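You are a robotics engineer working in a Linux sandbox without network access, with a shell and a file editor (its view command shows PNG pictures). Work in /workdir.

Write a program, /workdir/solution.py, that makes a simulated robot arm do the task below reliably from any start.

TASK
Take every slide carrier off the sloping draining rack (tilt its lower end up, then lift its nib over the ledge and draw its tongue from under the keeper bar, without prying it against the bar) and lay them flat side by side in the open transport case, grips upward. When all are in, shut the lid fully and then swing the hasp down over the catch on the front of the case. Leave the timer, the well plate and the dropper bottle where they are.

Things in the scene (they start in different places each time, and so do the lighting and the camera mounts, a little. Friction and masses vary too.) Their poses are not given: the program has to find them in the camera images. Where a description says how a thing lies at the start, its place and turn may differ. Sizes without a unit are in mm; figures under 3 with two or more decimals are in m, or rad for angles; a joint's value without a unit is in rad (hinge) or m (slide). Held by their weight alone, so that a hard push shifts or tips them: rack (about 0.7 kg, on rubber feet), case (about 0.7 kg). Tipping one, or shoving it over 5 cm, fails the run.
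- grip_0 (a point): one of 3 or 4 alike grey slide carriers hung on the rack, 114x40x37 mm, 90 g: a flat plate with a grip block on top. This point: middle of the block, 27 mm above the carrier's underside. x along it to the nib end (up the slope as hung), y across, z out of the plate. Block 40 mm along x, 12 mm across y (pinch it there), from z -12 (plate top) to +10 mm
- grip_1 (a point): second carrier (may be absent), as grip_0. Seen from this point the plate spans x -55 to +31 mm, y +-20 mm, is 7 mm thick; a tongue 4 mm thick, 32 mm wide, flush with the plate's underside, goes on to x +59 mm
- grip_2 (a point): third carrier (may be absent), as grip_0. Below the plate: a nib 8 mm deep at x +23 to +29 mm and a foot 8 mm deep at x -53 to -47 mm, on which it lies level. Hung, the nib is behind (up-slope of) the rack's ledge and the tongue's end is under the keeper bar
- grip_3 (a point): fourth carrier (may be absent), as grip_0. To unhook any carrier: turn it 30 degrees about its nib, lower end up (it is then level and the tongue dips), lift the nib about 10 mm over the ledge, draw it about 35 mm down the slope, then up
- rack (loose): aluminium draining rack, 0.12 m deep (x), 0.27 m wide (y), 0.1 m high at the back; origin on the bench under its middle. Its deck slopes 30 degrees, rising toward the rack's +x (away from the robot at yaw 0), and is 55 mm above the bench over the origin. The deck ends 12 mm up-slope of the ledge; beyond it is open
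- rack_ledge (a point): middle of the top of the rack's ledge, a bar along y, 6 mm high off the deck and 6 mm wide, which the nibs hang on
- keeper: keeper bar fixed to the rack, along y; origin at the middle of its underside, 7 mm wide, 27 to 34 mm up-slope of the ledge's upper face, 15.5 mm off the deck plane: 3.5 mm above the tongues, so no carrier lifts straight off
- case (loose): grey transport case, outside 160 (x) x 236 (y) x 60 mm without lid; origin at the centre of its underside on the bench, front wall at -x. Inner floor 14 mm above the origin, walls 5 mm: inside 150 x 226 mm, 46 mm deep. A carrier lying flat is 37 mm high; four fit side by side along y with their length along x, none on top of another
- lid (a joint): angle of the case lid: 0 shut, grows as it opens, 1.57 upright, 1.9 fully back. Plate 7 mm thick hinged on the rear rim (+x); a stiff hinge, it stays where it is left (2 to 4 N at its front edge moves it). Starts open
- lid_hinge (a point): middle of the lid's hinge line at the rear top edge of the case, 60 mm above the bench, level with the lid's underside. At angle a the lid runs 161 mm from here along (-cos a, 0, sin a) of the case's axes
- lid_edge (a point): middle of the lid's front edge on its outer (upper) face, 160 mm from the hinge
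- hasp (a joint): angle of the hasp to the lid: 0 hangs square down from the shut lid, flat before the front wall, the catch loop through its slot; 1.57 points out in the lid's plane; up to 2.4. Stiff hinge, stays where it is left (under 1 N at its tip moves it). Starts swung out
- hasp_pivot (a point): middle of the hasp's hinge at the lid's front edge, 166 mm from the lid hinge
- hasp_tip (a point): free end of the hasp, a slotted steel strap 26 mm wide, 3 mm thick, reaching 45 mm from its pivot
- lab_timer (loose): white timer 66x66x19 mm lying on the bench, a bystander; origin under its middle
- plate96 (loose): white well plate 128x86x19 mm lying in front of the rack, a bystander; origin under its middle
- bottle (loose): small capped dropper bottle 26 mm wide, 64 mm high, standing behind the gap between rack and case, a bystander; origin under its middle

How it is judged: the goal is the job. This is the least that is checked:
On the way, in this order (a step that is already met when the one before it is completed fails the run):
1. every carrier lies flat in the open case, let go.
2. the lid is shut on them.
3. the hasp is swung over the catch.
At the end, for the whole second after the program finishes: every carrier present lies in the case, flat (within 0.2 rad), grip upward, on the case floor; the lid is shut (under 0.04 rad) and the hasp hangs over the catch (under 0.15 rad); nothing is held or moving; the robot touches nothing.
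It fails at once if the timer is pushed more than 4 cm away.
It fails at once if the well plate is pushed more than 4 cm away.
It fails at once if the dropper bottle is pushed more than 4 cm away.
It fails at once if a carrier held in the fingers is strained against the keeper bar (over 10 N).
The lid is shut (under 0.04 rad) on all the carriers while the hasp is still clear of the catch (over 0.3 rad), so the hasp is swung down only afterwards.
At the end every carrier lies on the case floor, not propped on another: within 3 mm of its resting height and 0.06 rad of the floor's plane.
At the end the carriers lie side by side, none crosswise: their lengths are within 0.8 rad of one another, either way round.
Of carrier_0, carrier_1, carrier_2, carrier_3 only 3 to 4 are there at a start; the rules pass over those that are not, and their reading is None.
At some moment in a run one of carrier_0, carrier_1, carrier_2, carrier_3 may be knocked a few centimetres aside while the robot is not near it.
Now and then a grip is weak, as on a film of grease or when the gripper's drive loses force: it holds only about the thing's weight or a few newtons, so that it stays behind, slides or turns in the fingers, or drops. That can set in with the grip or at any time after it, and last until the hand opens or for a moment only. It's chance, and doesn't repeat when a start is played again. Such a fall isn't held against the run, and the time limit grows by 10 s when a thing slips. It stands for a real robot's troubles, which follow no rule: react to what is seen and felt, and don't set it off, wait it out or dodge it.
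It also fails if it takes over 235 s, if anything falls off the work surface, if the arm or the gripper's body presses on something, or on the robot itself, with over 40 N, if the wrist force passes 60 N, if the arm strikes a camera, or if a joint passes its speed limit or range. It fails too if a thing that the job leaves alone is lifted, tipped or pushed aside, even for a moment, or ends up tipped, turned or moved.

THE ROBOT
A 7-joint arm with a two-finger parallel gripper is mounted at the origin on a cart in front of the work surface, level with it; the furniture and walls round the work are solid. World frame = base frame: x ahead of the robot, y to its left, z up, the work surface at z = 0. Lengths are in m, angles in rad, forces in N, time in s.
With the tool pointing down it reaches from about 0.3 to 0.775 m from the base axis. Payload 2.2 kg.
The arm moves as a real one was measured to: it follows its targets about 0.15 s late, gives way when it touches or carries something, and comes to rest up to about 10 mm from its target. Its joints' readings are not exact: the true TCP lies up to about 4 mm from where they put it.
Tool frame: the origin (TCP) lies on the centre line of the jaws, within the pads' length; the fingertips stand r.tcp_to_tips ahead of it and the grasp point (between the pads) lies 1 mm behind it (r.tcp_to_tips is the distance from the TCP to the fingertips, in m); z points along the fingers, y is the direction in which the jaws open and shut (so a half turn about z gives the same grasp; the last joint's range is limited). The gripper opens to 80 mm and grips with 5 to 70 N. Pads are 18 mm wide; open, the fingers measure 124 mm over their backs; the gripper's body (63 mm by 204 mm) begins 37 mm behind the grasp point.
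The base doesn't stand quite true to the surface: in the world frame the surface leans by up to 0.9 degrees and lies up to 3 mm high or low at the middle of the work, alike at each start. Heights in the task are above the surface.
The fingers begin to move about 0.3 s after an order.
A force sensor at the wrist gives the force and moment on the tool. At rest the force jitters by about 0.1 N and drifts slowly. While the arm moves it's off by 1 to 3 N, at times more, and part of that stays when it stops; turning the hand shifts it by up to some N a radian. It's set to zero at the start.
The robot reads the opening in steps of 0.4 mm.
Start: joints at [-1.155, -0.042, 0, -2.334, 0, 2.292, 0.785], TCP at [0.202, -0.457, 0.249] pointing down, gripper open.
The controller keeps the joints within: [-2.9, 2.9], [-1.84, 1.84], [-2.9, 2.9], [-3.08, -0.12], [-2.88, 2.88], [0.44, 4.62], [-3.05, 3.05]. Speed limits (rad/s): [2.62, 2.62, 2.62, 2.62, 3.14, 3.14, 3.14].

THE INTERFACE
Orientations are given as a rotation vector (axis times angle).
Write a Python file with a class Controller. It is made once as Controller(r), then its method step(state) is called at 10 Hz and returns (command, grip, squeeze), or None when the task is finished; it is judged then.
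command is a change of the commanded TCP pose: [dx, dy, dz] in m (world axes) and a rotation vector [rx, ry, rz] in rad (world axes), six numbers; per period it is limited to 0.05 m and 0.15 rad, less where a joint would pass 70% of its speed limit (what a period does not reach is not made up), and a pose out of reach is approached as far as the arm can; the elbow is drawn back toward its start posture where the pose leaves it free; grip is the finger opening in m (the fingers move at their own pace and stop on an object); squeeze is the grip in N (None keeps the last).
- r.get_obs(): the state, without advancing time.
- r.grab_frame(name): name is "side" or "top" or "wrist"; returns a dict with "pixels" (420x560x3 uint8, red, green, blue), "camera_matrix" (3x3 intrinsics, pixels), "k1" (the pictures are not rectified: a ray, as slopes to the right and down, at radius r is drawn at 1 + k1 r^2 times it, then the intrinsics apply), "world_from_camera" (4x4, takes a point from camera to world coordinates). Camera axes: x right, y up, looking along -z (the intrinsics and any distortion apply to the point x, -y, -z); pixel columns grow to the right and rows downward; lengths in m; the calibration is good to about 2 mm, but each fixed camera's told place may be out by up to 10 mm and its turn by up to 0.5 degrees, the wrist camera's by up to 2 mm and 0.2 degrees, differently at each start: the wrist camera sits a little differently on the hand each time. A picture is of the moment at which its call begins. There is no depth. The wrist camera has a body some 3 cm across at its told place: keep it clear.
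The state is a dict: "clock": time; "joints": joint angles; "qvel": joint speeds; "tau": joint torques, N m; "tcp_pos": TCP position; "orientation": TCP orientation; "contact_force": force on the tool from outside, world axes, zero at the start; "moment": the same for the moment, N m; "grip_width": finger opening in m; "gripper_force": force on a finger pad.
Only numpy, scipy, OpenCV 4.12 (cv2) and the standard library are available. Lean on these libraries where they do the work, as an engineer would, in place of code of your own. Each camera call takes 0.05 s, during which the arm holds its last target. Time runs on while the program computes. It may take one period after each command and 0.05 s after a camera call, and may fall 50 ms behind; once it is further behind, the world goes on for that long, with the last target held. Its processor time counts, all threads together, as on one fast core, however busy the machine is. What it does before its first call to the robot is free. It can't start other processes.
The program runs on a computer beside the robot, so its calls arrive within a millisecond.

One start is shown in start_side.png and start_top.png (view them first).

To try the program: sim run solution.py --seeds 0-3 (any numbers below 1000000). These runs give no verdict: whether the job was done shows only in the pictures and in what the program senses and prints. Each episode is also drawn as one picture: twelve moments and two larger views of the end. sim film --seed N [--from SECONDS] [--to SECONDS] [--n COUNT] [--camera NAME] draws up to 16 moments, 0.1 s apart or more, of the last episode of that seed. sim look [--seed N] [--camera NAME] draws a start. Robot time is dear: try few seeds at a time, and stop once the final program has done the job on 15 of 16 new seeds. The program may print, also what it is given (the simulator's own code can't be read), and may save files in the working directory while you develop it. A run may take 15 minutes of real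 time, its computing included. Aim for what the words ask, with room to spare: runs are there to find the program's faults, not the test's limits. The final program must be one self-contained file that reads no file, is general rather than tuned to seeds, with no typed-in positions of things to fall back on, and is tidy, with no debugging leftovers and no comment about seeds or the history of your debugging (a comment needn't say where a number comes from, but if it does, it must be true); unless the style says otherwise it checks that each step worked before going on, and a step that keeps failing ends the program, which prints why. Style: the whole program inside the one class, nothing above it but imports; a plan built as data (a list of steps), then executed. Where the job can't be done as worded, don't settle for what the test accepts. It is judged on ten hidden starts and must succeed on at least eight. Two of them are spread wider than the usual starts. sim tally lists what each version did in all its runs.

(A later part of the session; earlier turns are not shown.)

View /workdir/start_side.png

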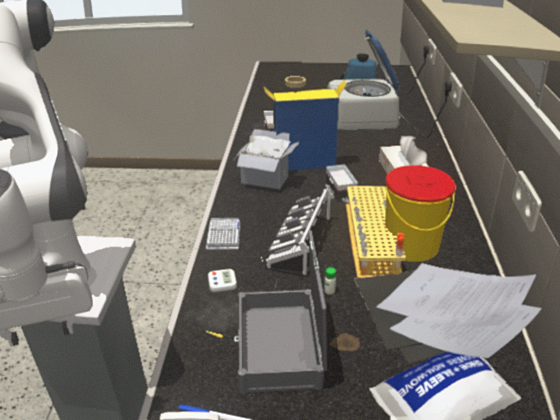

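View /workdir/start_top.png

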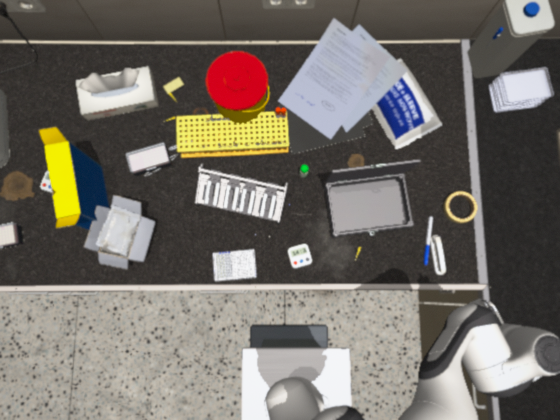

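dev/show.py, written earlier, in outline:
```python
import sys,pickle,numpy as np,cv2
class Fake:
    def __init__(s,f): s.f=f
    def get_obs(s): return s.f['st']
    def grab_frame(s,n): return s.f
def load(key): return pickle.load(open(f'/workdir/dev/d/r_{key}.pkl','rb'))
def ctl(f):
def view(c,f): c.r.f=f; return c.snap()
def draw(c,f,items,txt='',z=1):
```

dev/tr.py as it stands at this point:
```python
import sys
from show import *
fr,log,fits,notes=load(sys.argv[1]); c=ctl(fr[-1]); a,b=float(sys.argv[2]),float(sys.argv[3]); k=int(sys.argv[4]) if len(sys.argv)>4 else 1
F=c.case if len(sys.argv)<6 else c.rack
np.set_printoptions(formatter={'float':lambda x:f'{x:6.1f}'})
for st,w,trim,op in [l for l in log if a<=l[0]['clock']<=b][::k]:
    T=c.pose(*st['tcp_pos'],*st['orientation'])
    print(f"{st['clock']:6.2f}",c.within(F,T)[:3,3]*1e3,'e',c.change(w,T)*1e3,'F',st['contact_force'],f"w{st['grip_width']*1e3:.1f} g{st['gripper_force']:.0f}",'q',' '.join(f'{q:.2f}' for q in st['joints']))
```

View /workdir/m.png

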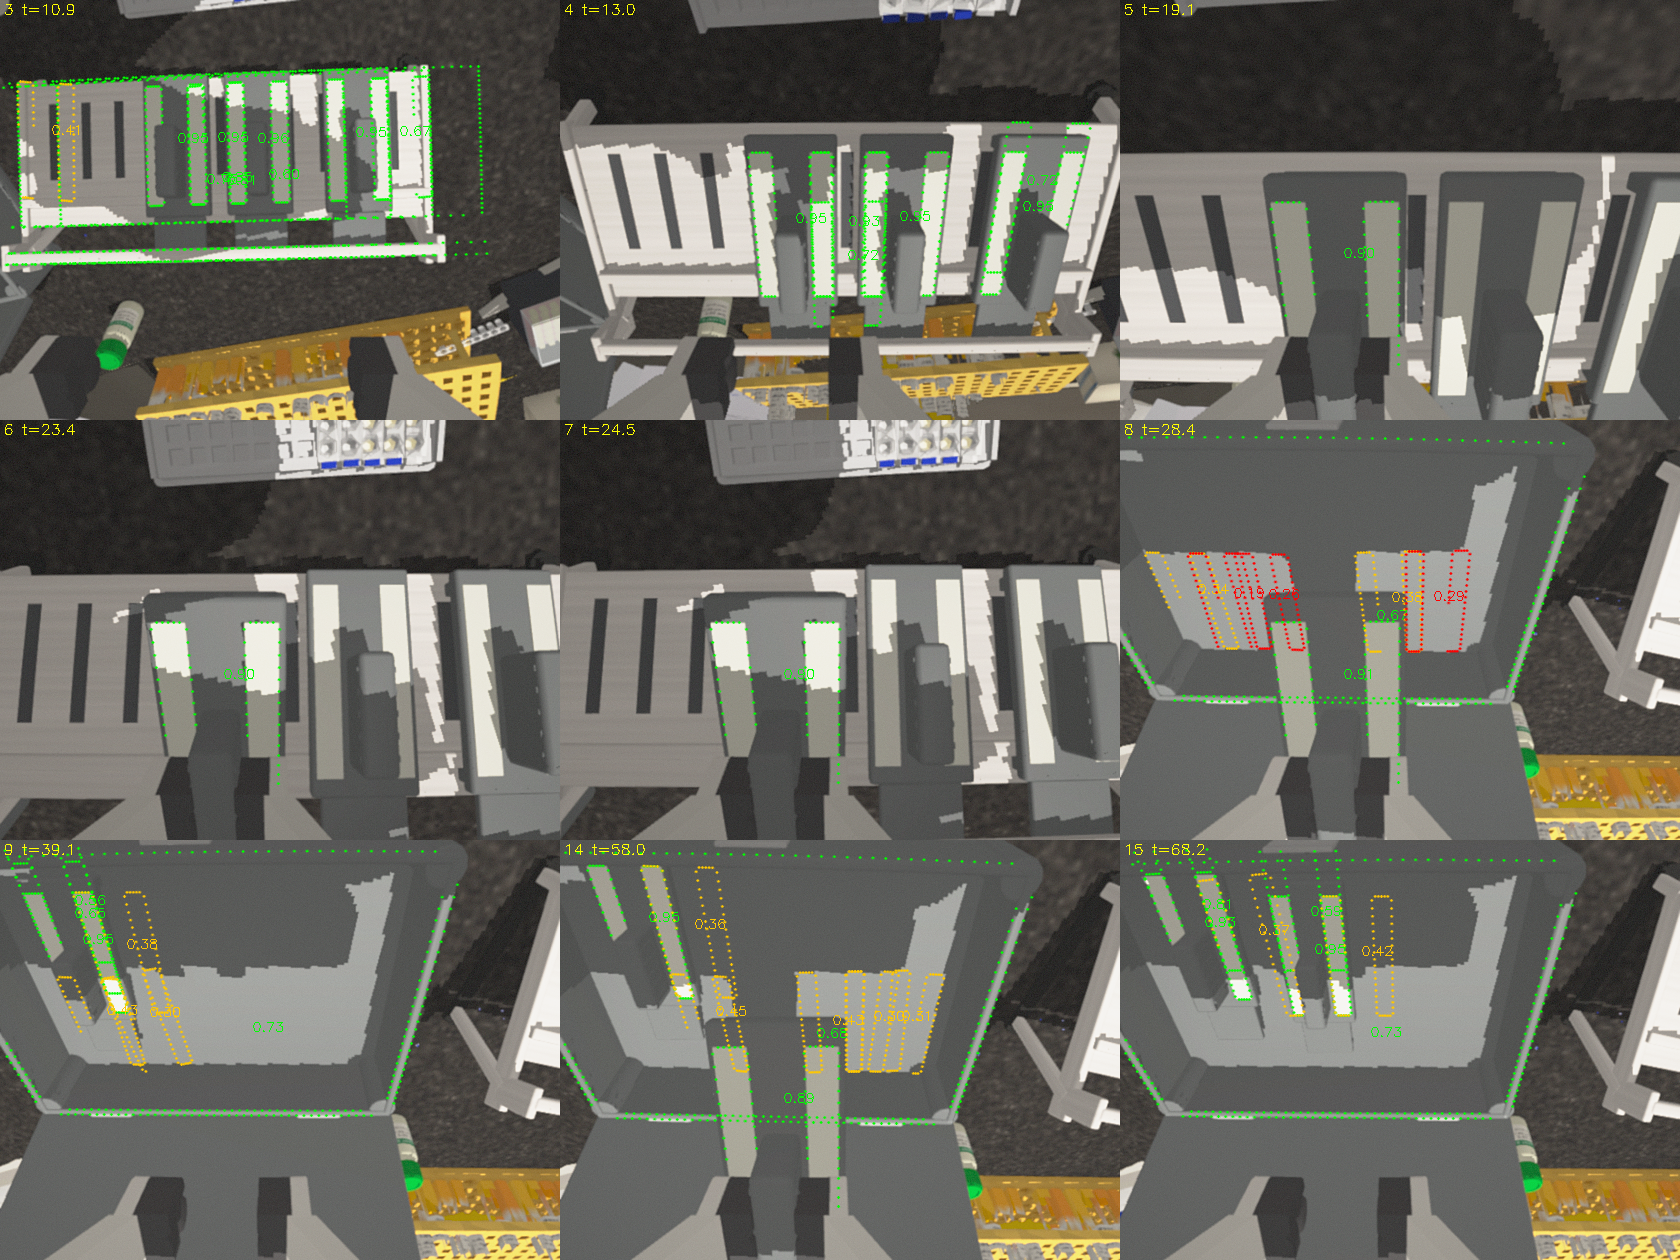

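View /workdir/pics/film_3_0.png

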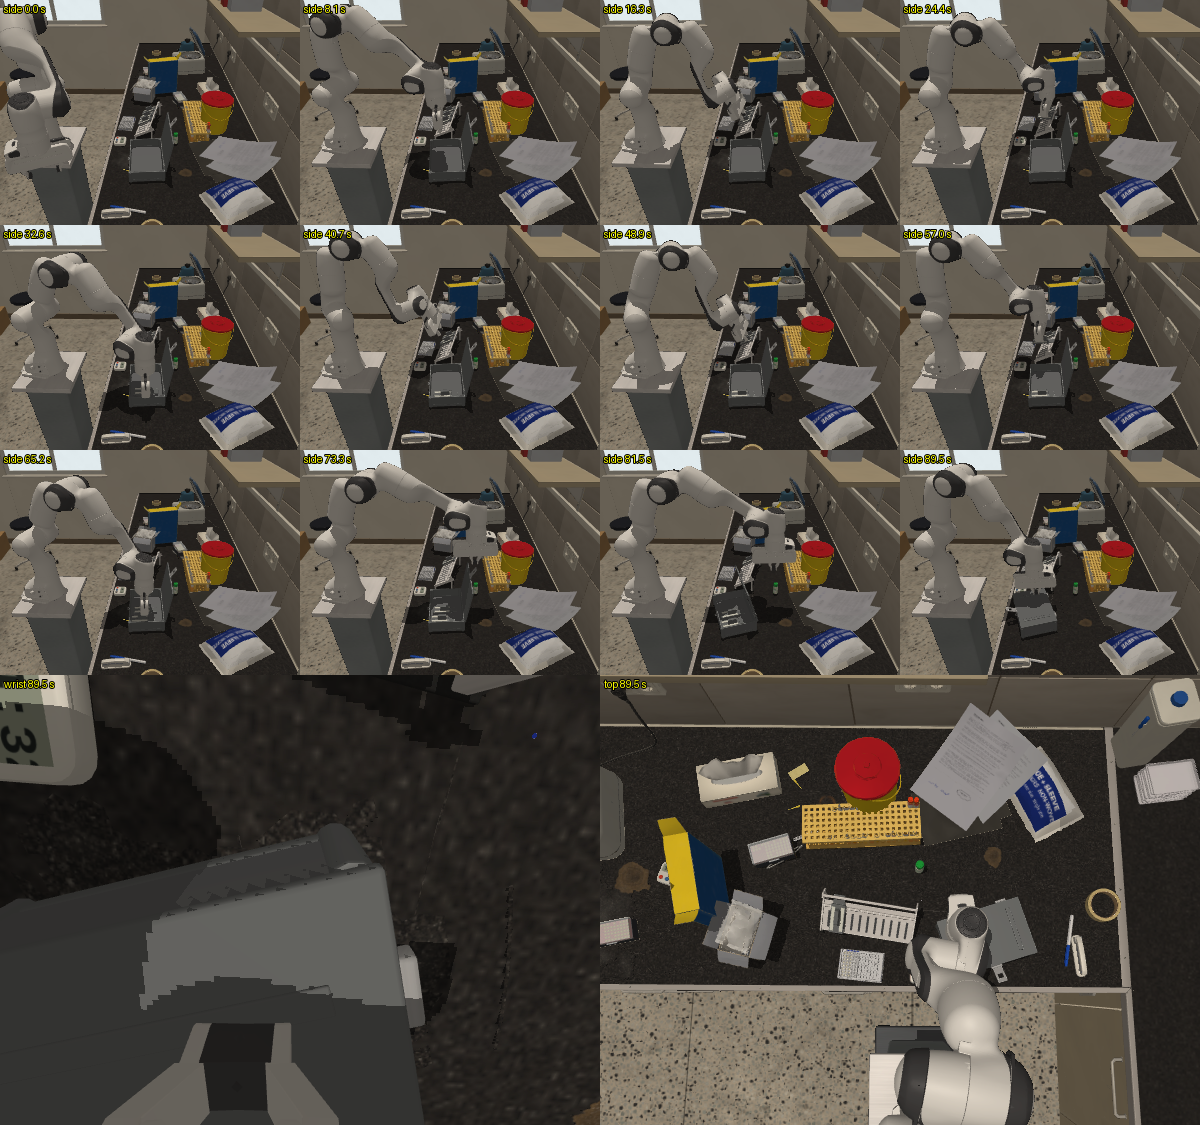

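```bash
cd /workdir/dev; cat > id.py <<'E'
from show import *
from scipy.optimize import least_squares
fr,log,fits,notes=load(36537); c=ctl(fr[-1])
for t,n in notes: print(round(t,1),n)
log=[l for l in log if l[0]['clock']<75]
t=np.array([l[0]['clock'] for l in log]); Q=np.array([l[0]['joints'] for l in log]); QD=np.array([l[0]['qvel'] for l in log])
M=[c.pose(*l[0]['tcp_pos'],*l[0]['orientation']) for l in log]; C=[c.shifted(l[1],l[2]) for l in log]
def jac(q):
    a=[0,0,0,.0825,-.0825,0,.088]; d=[.333,0,.316,0,.384,0,0]; al=np.array([0,-1,1,1,-1,1,1])*np.pi/2
    T=np.eye(4); Z=[]
    for i in range(7): T=T@c.pose(rx=al[i])@c.pose(a[i],0,d[i],rz=q[i]); Z.append(T)
    p=(T@c.pose(z=.2104))[:3,3]
    return np.array([np.r_[np.cross(z[:3,2],p-z[:3,3]),z[:3,2]] for z in Z]).T,p
print(jac(Q[50])[1],M[50][:3,3])
K=6; W=np.array([1,1,1,.15,.15,.15]); rows=[];ys=[]
ok=[k for k in range(8,len(t)) if np.all(abs(np.diff(t[k-6:k+1])-.1)<.01)]
sg=np.zeros(7); SG=[]
for k in range(len(t)):
    sg=np.clip(sg+(Q[k]-Q[k-1])/.002,-1,1) if k else sg; SG.append(sg)
for k in ok:
    J=jac(Q[k])[0]
    rows.append(np.c_[np.array([c.change(C[k],C[k-i]) for i in range(1,K)]).T, -J*SG[k],J]*W[:,None]); ys.append(c.change(C[k],M[k])*W)
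A=np.array(rows); y=np.array(ys)
for name,sl,cols in (('pos fir',slice(0,3),range(K-1)),('rot fir',slice(3,6),range(K-1)),('all',slice(0,6),range(K-1+14))):
    a=A[:,sl][:,:,list(cols)].reshape(-1,len(cols)); b=y[:,sl].ravel()
    r=least_squares(lambda x:a@x-b,np.zeros(len(cols)),loss='soft_l1',f_scale=.002); print(name,r.x.round(4).tolist(),r.fun.reshape(len(ok),-1).std(0)*1e3,np.median(abs(r.fun))*1e3)
E
python3 id.py; python3 tr.py 36537 27 39.2 2
```

```text
19.1 hold (np.float64(0.0012230602021931758), np.float64(0.020745668268110178)) [0.15  1.492 2.441] 0.014 0.90
23.4 hold (np.float64(4.603812058489062e-05), np.float64(0.014958500968488681)) [0.111 1.502 2.462] -0.000 0.90
24.5 hold (np.float64(0.0002484702152398185), np.float64(0.009105115435640427)) [0.1   1.495 2.71 ] -0.010 0.90
28.4 hold (np.float64(0.00016137881831253373), np.float64(0.012023543167903437)) [0.186 1.631 2.716] -0.001 0.91
35.7 touch True [ -7.621 -68.101  39.253]
48.7 hold (np.float64(0.002240842482645587), np.float64(0.012987628908460724)) [-1.444  1.498  2.683] 0.020 0.89
52.9 hold (np.float64(0.0002618330637044622), np.float64(0.015159808068961717)) [-1.578  1.477  2.907] 0.006 0.89
53.9 hold (np.float64(0.0002664059675477722), np.float64(0.008054226631755848)) [-1.659  1.481  3.16 ] -0.002 0.89
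58.0 hold (np.float64(0.00023593008909378736), np.float64(0.021349330405560703)) [-1.539  1.579  2.983] 0.018 0.89
65.1 touch True [-7.54  -4.108 39.216]
88.0 touch True [-55.728  62.244  75.099]
[ 0.494 -0.158  0.321] [ 0.494 -0.158  0.32 ]
pos fir [-1.5065, 1.5624, 1.1141, -1.8057, 0.727] [10.683 24.273  6.378] 15.094560255340731
rot fir [0.4401, 0.2039, 0.3368, -0.1472, 0.1891] [6.41  7.426 4.278] 4.400537204504514
all [0.6067, 0.5853, 0.5644, -0.9893, 0.5296, -0.0042, 0.0011, -0.0155, 0.0018, 0.0149, 0.0153, 0.0045, -0.0097, -0.0001, -0.004, 0.0412, 0.0024, -0.0287, -0.0353] [10.138 25.644  7.08   6.733  8.224  4.776] 5.640634280911706
 27.02 [ -30.6  282.7  150.0] e [  -6.7   18.8   -2.8   -0.7   30.0  -37.1] F [   0.9   -3.8   -0.6] w11.7 g30 q 0.21 0.13 0.08 -2.43 -0.01 2.57 -1.90
 27.22 [ -26.1  253.6  153.2] e [  -7.1   33.1   -4.1    1.1   70.1  -56.5] F [   0.8   -3.1   -1.2] w11.7 g30 q 0.20 0.12 0.03 -2.43 -0.01 2.58 -1.97
 27.42 [ -19.9  201.1  158.8] e [  -4.7   26.8   -0.2    4.8   68.7  -55.6] F [   0.4   -4.1   -0.6] w11.7 g30 q 0.14 0.09 -0.02 -2.47 -0.01 2.64 -2.12
 27.62 [ -17.0  150.0  160.7] e [  -5.4   21.7   -0.3   -5.2   46.3  -33.1] F [   2.0   -3.3    0.7] w11.7 g30 q 0.08 0.08 -0.06 -2.51 -0.01 2.74 -2.29
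 27.82 [ -14.7  105.1  163.3] e [  -7.4   22.7    0.4   -5.3   26.1  -16.3] F [   2.3   -2.7   -0.2] w11.7 g30 q 0.02 0.08 -0.08 -2.53 0.08 2.83 -2.51
 28.02 [ -14.6   60.2  169.4] e [ -10.6   17.8    4.8    1.3    8.0   -7.7] F [   2.6   -3.5   -0.1] w11.7 g30 q -0.06 0.08 -0.08 -2.53 0.26 2.89 -2.80
 28.22 [ -12.7   28.2  170.5] e [  -9.1    3.1    5.2   -2.3   -8.4   13.9] F [   0.7   -3.3   -0.1] w11.7 g30 q -0.20 0.10 0.01 -2.51 0.37 2.90 -2.99
 28.42 [  -6.9   21.1  165.0] e [  -2.6   -3.5   -0.2    5.7  -15.0   19.7] F [   0.5   -3.8    0.3] w11.7 g30 q -0.36 0.13 0.15 -2.48 0.37 2.91 -3.02
 28.74 [  -1.0   22.9  163.1] e [   2.3    7.7    3.3    5.0  -42.1   29.4] F [   1.0   -2.7    0.1] w11.7 g30 q -0.37 0.15 0.17 -2.47 0.35 2.91 -3.01
 28.94 [  -1.5   11.5  158.7] e [   1.0   17.2   11.3   -7.3  -84.8   14.1] F [   1.8   -1.6    0.7] w11.7 g30 q -0.37 0.17 0.14 -2.45 0.27 2.90 -2.95
 29.14 [  -5.2  -14.3  145.5] e [  -2.4   15.0   12.1   -6.4  -79.5   -0.7] F [   2.9   -4.0    0.3] w11.7 g30 q -0.37 0.22 0.08 -2.39 0.19 2.81 -2.90
 29.34 [  -5.1  -40.5  128.5] e [  -2.1   12.6    9.1    0.3  -61.2   -4.6] F [   1.6   -2.4    0.3] w11.7 g30 q -0.37 0.29 0.03 -2.29 0.12 2.69 -2.89
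 29.54 [  -2.8  -63.1  111.7] e [   0.9    5.2    1.3    4.5  -22.1   -1.1] F [   1.4   -2.2   -2.1] w11.7 g30 q -0.37 0.37 -0.00 -2.19 0.08 2.59 -2.88
 29.74 [  -0.0  -75.9  101.7] e [   4.5   -4.4   -7.0    4.9   18.6    3.0] F [   2.3   -3.3   -1.6] w11.7 g30 q -0.37 0.43 -0.02 -2.12 0.05 2.53 -2.87
 29.94 [   1.0  -77.4  101.1] e [   5.7   -5.8   -7.5    3.5   26.7    3.4] F [   1.7   -2.7   -1.2] w11.7 g30 q -0.37 0.43 -0.02 -2.10 0.04 2.51 -2.87
 30.14 [   0.9  -77.3  101.5] e [   5.6   -5.7   -7.2    3.3   26.5    1.5] F [   1.5   -3.4   -0.7] w11.7 g30 q -0.37 0.43 -0.02 -2.11 0.04 2.51 -2.87
 30.34 [  -2.1  -74.0  104.7] e [   2.3   -2.6   -4.0    4.5   26.4    1.1] F [   1.9   -3.3   -1.6] w11.7 g30 q -0.37 0.42 -0.02 -2.12 0.04 2.51 -2.86
 30.54 [  -5.9  -70.3  109.7] e [  -1.8    0.7    0.9    4.0   21.9    1.5] F [   1.6   -3.4   -0.5] w11.7 g30 q -0.37 0.39 -0.01 -2.15 0.04 2.52 -2.86
 30.74 [  -7.1  -69.4  111.2] e [  -3.1    1.5    2.4   -1.5    9.1    1.5] F [   1.0   -2.8   -0.7] w11.7 g30 q -0.37 0.38 -0.01 -2.16 0.04 2.54 -2.86
 30.94 [  -6.7  -69.8  110.5] e [  -2.7    1.2    1.7   -5.7    0.0    1.3] F [   1.3   -3.7   -0.5] w11.7 g30 q -0.37 0.38 -0.01 -2.17 0.04 2.55 -2.86
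 31.14 [  -6.1  -70.1  110.7] e [  -2.1    0.9    2.0   -7.0   -3.1    1.2] F [   1.6   -3.2   -0.9] w11.7 g30 q -0.37 0.38 -0.01 -2.17 0.04 2.56 -2.86
 31.34 [  -6.1  -70.0  110.7] e [  -2.0    1.0    2.0   -7.0   -3.1    1.3] F [   1.4   -3.4   -0.8] w11.7 g30 q -0.37 0.38 -0.01 -2.17 0.04 2.56 -2.86
 31.54 [  -6.1  -70.1  110.7] e [  -2.1    1.0    2.0   -7.0   -3.0    1.2] F [   1.6   -3.2   -0.6] w11.7 g30 q -0.37 0.38 -0.01 -2.17 0.04 2.56 -2.86
 31.74 [  -6.2  -70.2  110.7] e [  -2.1    0.8    2.0   -6.4   -3.3    0.7] F [   1.6   -3.1   -0.8] w11.7 g30 q -0.37 0.38 -0.01 -2.17 0.04 2.56 -2.86
 31.94 [  -6.2  -70.5  109.7] e [  -2.2    0.5    6.3   -5.0   -2.5   -0.3] F [   1.5   -3.3   -0.9] w11.7 g30 q -0.37 0.38 -0.01 -2.17 0.04 2.56 -2.86
 32.14 [  -6.5  -70.3  102.1] e [  -2.5    0.7   11.3   -0.8    5.3   -0.5] F [   0.9   -3.0    0.3] w11.7 g30 q -0.38 0.40 -0.01 -2.16 0.04 2.56 -2.86
 32.34 [  -5.9  -70.5   86.1] e [  -1.9    0.6    9.6    0.7    8.0   -0.7] F [   2.1   -4.0   -1.7] w11.7 g30 q -0.38 0.44 -0.00 -2.15 0.04 2.59 -2.86
 32.54 [  -4.4  -71.1   68.8] e [  -0.2    0.0    1.3   -0.1    5.5   -1.3] F [   1.4   -3.1   -0.7] w11.7 g30 q -0.38 0.48 0.00 -2.14 0.04 2.62 -2.86
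 32.74 [  -2.5  -72.1   60.8] e [   1.8   -0.8   -4.9   -1.0    0.9   -2.3] F [   1.9   -2.8   -1.0] w11.7 g30 q -0.39 0.50 0.00 -2.13 0.04 2.64 -2.86
 32.94 [  -0.9  -72.8   61.5] e [   3.4   -1.3   -4.2   -1.3   -3.0   -2.8] F [   1.5   -3.3   -1.0] w11.7 g30 q -0.39 0.51 0.01 -2.13 0.04 2.64 -2.86
 33.14 [  -0.6  -72.8   61.7] e [   3.8   -1.4   -4.0   -0.8   -3.9   -3.0] F [   1.7   -3.2   -0.9] w11.7 g30 q -0.39 0.51 0.01 -2.13 0.04 2.64 -2.86
 33.34 [  -0.5  -72.8   61.9] e [   3.9   -1.4   -3.8   -0.5   -4.3   -3.1] F [   1.7   -3.4   -0.7] w11.7 g30 q -0.39 0.51 0.01 -2.13 0.04 2.64 -2.86
 33.54 [   0.2  -73.2   63.8] e [   4.6   -1.7   -1.9   -1.5   -7.4   -3.2] F [   1.5   -3.5   -0.7] w11.7 g30 q -0.39 0.50 0.01 -2.13 0.04 2.64 -2.86
 33.74 [  -1.2  -72.5   65.3] e [   3.1   -1.1   -0.4   -1.5   -7.3   -3.2] F [   1.7   -3.6   -1.4] w11.7 g30 q -0.39 0.49 0.01 -2.14 0.04 2.64 -2.86
 33.94 [  -3.6  -71.3   66.0] e [   0.6   -0.0    0.3   -0.7   -5.3   -3.1] F [   1.7   -3.3   -0.7] w11.7 g30 q -0.39 0.49 0.01 -2.14 0.04 2.64 -2.86
 34.14 [  -4.7  -70.7   66.0] e [  -0.5    0.4    1.7   -0.3   -4.0   -3.1] F [   1.8   -3.8   -0.9] w11.7 g30 q -0.39 0.49 0.01 -2.15 0.04 2.64 -2.86
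 34.34 [  -5.5  -70.3   65.4] e [  -1.4    0.8    4.3    0.5   -2.3   -3.1] F [   2.0   -3.2   -0.9] w11.7 g30 q -0.39 0.49 0.01 -2.15 0.04 2.64 -2.86
 34.54 [  -7.1  -69.5   64.2] e [  -3.1    1.4    6.9    1.7    0.8   -3.1] F [   1.4   -2.7   -0.3] w11.7 g30 q -0.39 0.49 0.01 -2.15 0.04 2.64 -2.86
 34.74 [  -8.6  -68.8   62.7] e [  -4.6    2.1    9.0    3.1    4.4   -3.0] F [   1.9   -3.1    0.0] w11.7 g30 q -0.39 0.49 0.01 -2.16 0.04 2.64 -2.86
 34.94 [ -10.6  -67.7   57.9] e [  -6.8    3.0    7.9    6.4   12.1   -3.0] F [   1.4   -3.4   -1.3] w11.7 g30 q -0.39 0.50 0.01 -2.16 0.04 2.64 -2.86
 35.14 [ -10.8  -67.7   52.6] e [  -6.9    3.0    6.4    6.0   12.0   -3.2] F [   2.2   -4.0   -0.8] w11.7 g30 q -0.39 0.51 0.01 -2.15 0.04 2.65 -2.86
 35.34 [  -9.0  -68.6   47.4] e [  -5.1    2.2    5.0    4.2    8.3   -3.5] F [   1.8   -3.3    0.1] w11.7 g30 q -0.39 0.52 0.01 -2.15 0.04 2.66 -2.86
 35.54 [  -7.3  -69.6   42.4] e [  -3.2    1.4    3.2    2.9    5.4   -3.7] F [   1.6   -3.7   -0.6] w11.7 g30 q -0.39 0.54 0.01 -2.14 0.04 2.67 -2.86
 35.74 [  -5.9  -70.3   42.0] e [  -1.7    0.8    4.2    2.0    3.1   -3.8] F [   0.8   -3.2    1.6] w11.7 g30 q -0.39 0.54 0.01 -2.13 0.04 2.68 -2.86
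 35.94 [  -5.6  -70.5   42.0] e [   0.2   -0.1    0.0   -0.1   -0.3   -0.0] F [   0.5   -3.2    2.2] w11.7 g30 q -0.39 0.54 0.01 -2.13 0.04 2.68 -2.86
 36.14 [  -5.6  -70.4   42.0] e [   0.3   -0.1    0.0   -0.0   -0.4    0.1] F [   1.4   -3.2    0.0] w18.1 g0 q -0.39 0.54 0.01 -2.13 0.04 2.68 -2.86
 36.34 [  -5.6  -70.4   42.0] e [   0.3   -0.1    0.0    0.1   -0.5   -0.0] F [   1.6   -3.3    0.2] w23.8 g0 q -0.39 0.54 0.01 -2.13 0.04 2.68 -2.86
 36.54 [  -5.6  -70.4   42.0] e [   0.3   -0.0   -2.5    0.2   -0.5   -0.1] F [   1.2   -3.1   -0.1] w23.8 g0 q -0.39 0.54 0.01 -2.13 0.04 2.68 -2.86
 36.74 [  -3.8  -71.4   43.3] e [   2.3   -0.6  -13.7   -1.2   -4.1   -0.2] F [   1.1   -2.9   -0.3] w23.8 g0 q -0.39 0.54 0.01 -2.13 0.04 2.68 -2.86
 36.94 [   2.1  -74.7   53.7] e [   8.4   -3.1  -20.6   -8.6  -22.2   -1.0] F [   2.3   -3.3   -0.4] w23.8 g0 q -0.39 0.53 0.01 -2.12 0.04 2.67 -2.86
 37.14 [   3.9  -75.8   74.8] e [  10.0   -3.8   -7.0   -8.5  -24.5   -0.9] F [   1.3   -3.6    0.8] w23.8 g0 q -0.39 0.48 0.01 -2.13 0.04 2.64 -2.86
 37.34 [  -1.4  -72.3   84.7] e [   4.4   -0.8   -3.2   -0.5   -8.2    0.7] F [   1.8   -2.8    0.9] w23.8 g0 q -0.39 0.45 0.01 -2.14 0.04 2.60 -2.86
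 37.54 [  -3.4  -70.9   92.8] e [   2.1    0.4  -24.9    4.0    1.4    1.7] F [   1.6   -4.6   -1.8] w23.8 g0 q -0.39 0.43 0.01 -2.15 0.04 2.57 -2.86
 37.74 [  -0.4  -70.1  126.8] e [   5.9  -16.9  -22.7    0.9   47.8    6.1] F [   2.2   -4.2    0.4] w23.8 g0 q -0.39 0.36 0.01 -2.15 0.04 2.52 -2.86
 37.94 [  -2.3  -44.6  162.1] e [   4.5  -33.2    1.5    8.1  134.2   18.5] F [   2.2   -5.5    3.9] w23.8 g0 q -0.39 0.25 0.05 -2.22 0.07 2.52 -2.86
 38.14 [  -5.5    8.8  168.6] e [  -0.7   -9.9    4.3   25.7  109.6   10.1] F [   0.2   -0.6    1.4] w23.8 g0 q -0.38 0.15 0.12 -2.38 0.18 2.69 -2.86
 38.34 [ -12.0   36.9  165.7] e [  -8.8   11.7    0.6   16.4   23.6  -10.2] F [   0.9   -2.5    1.3] w23.8 g0 q -0.36 0.11 0.17 -2.50 0.28 2.88 -2.88
 38.54 [ -12.5   33.6  167.1] e [  -9.1    8.4    1.9   -1.3  -20.4  -19.5] F [   1.4   -3.7    0.9] w23.8 g0 q -0.36 0.11 0.17 -2.52 0.31 2.95 -2.91
 38.74 [ -11.7   31.0  168.4] e [  -8.1    5.9    3.2   -7.5  -27.7  -14.7] F [   1.2   -2.8    0.5] w23.8 g0 q -0.36 0.11 0.17 -2.52 0.31 2.95 -2.92
 38.94 [  -9.6   27.1  170.7] e [  -5.7    2.1    5.6  -12.0  -33.8  -11.7] F [   2.1   -3.0    0.6] w23.8 g0 q -0.36 0.11 0.17 -2.52 0.31 2.95 -2.93
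 39.14 [  -6.4   24.6  169.0] e [  -2.4   -0.1    3.9   -8.2  -27.5   -8.8] F [   1.2   -3.0    0.7] w23.8 g0 q -0.36 0.12 0.17 -2.50 0.31 2.94 -2.93
```

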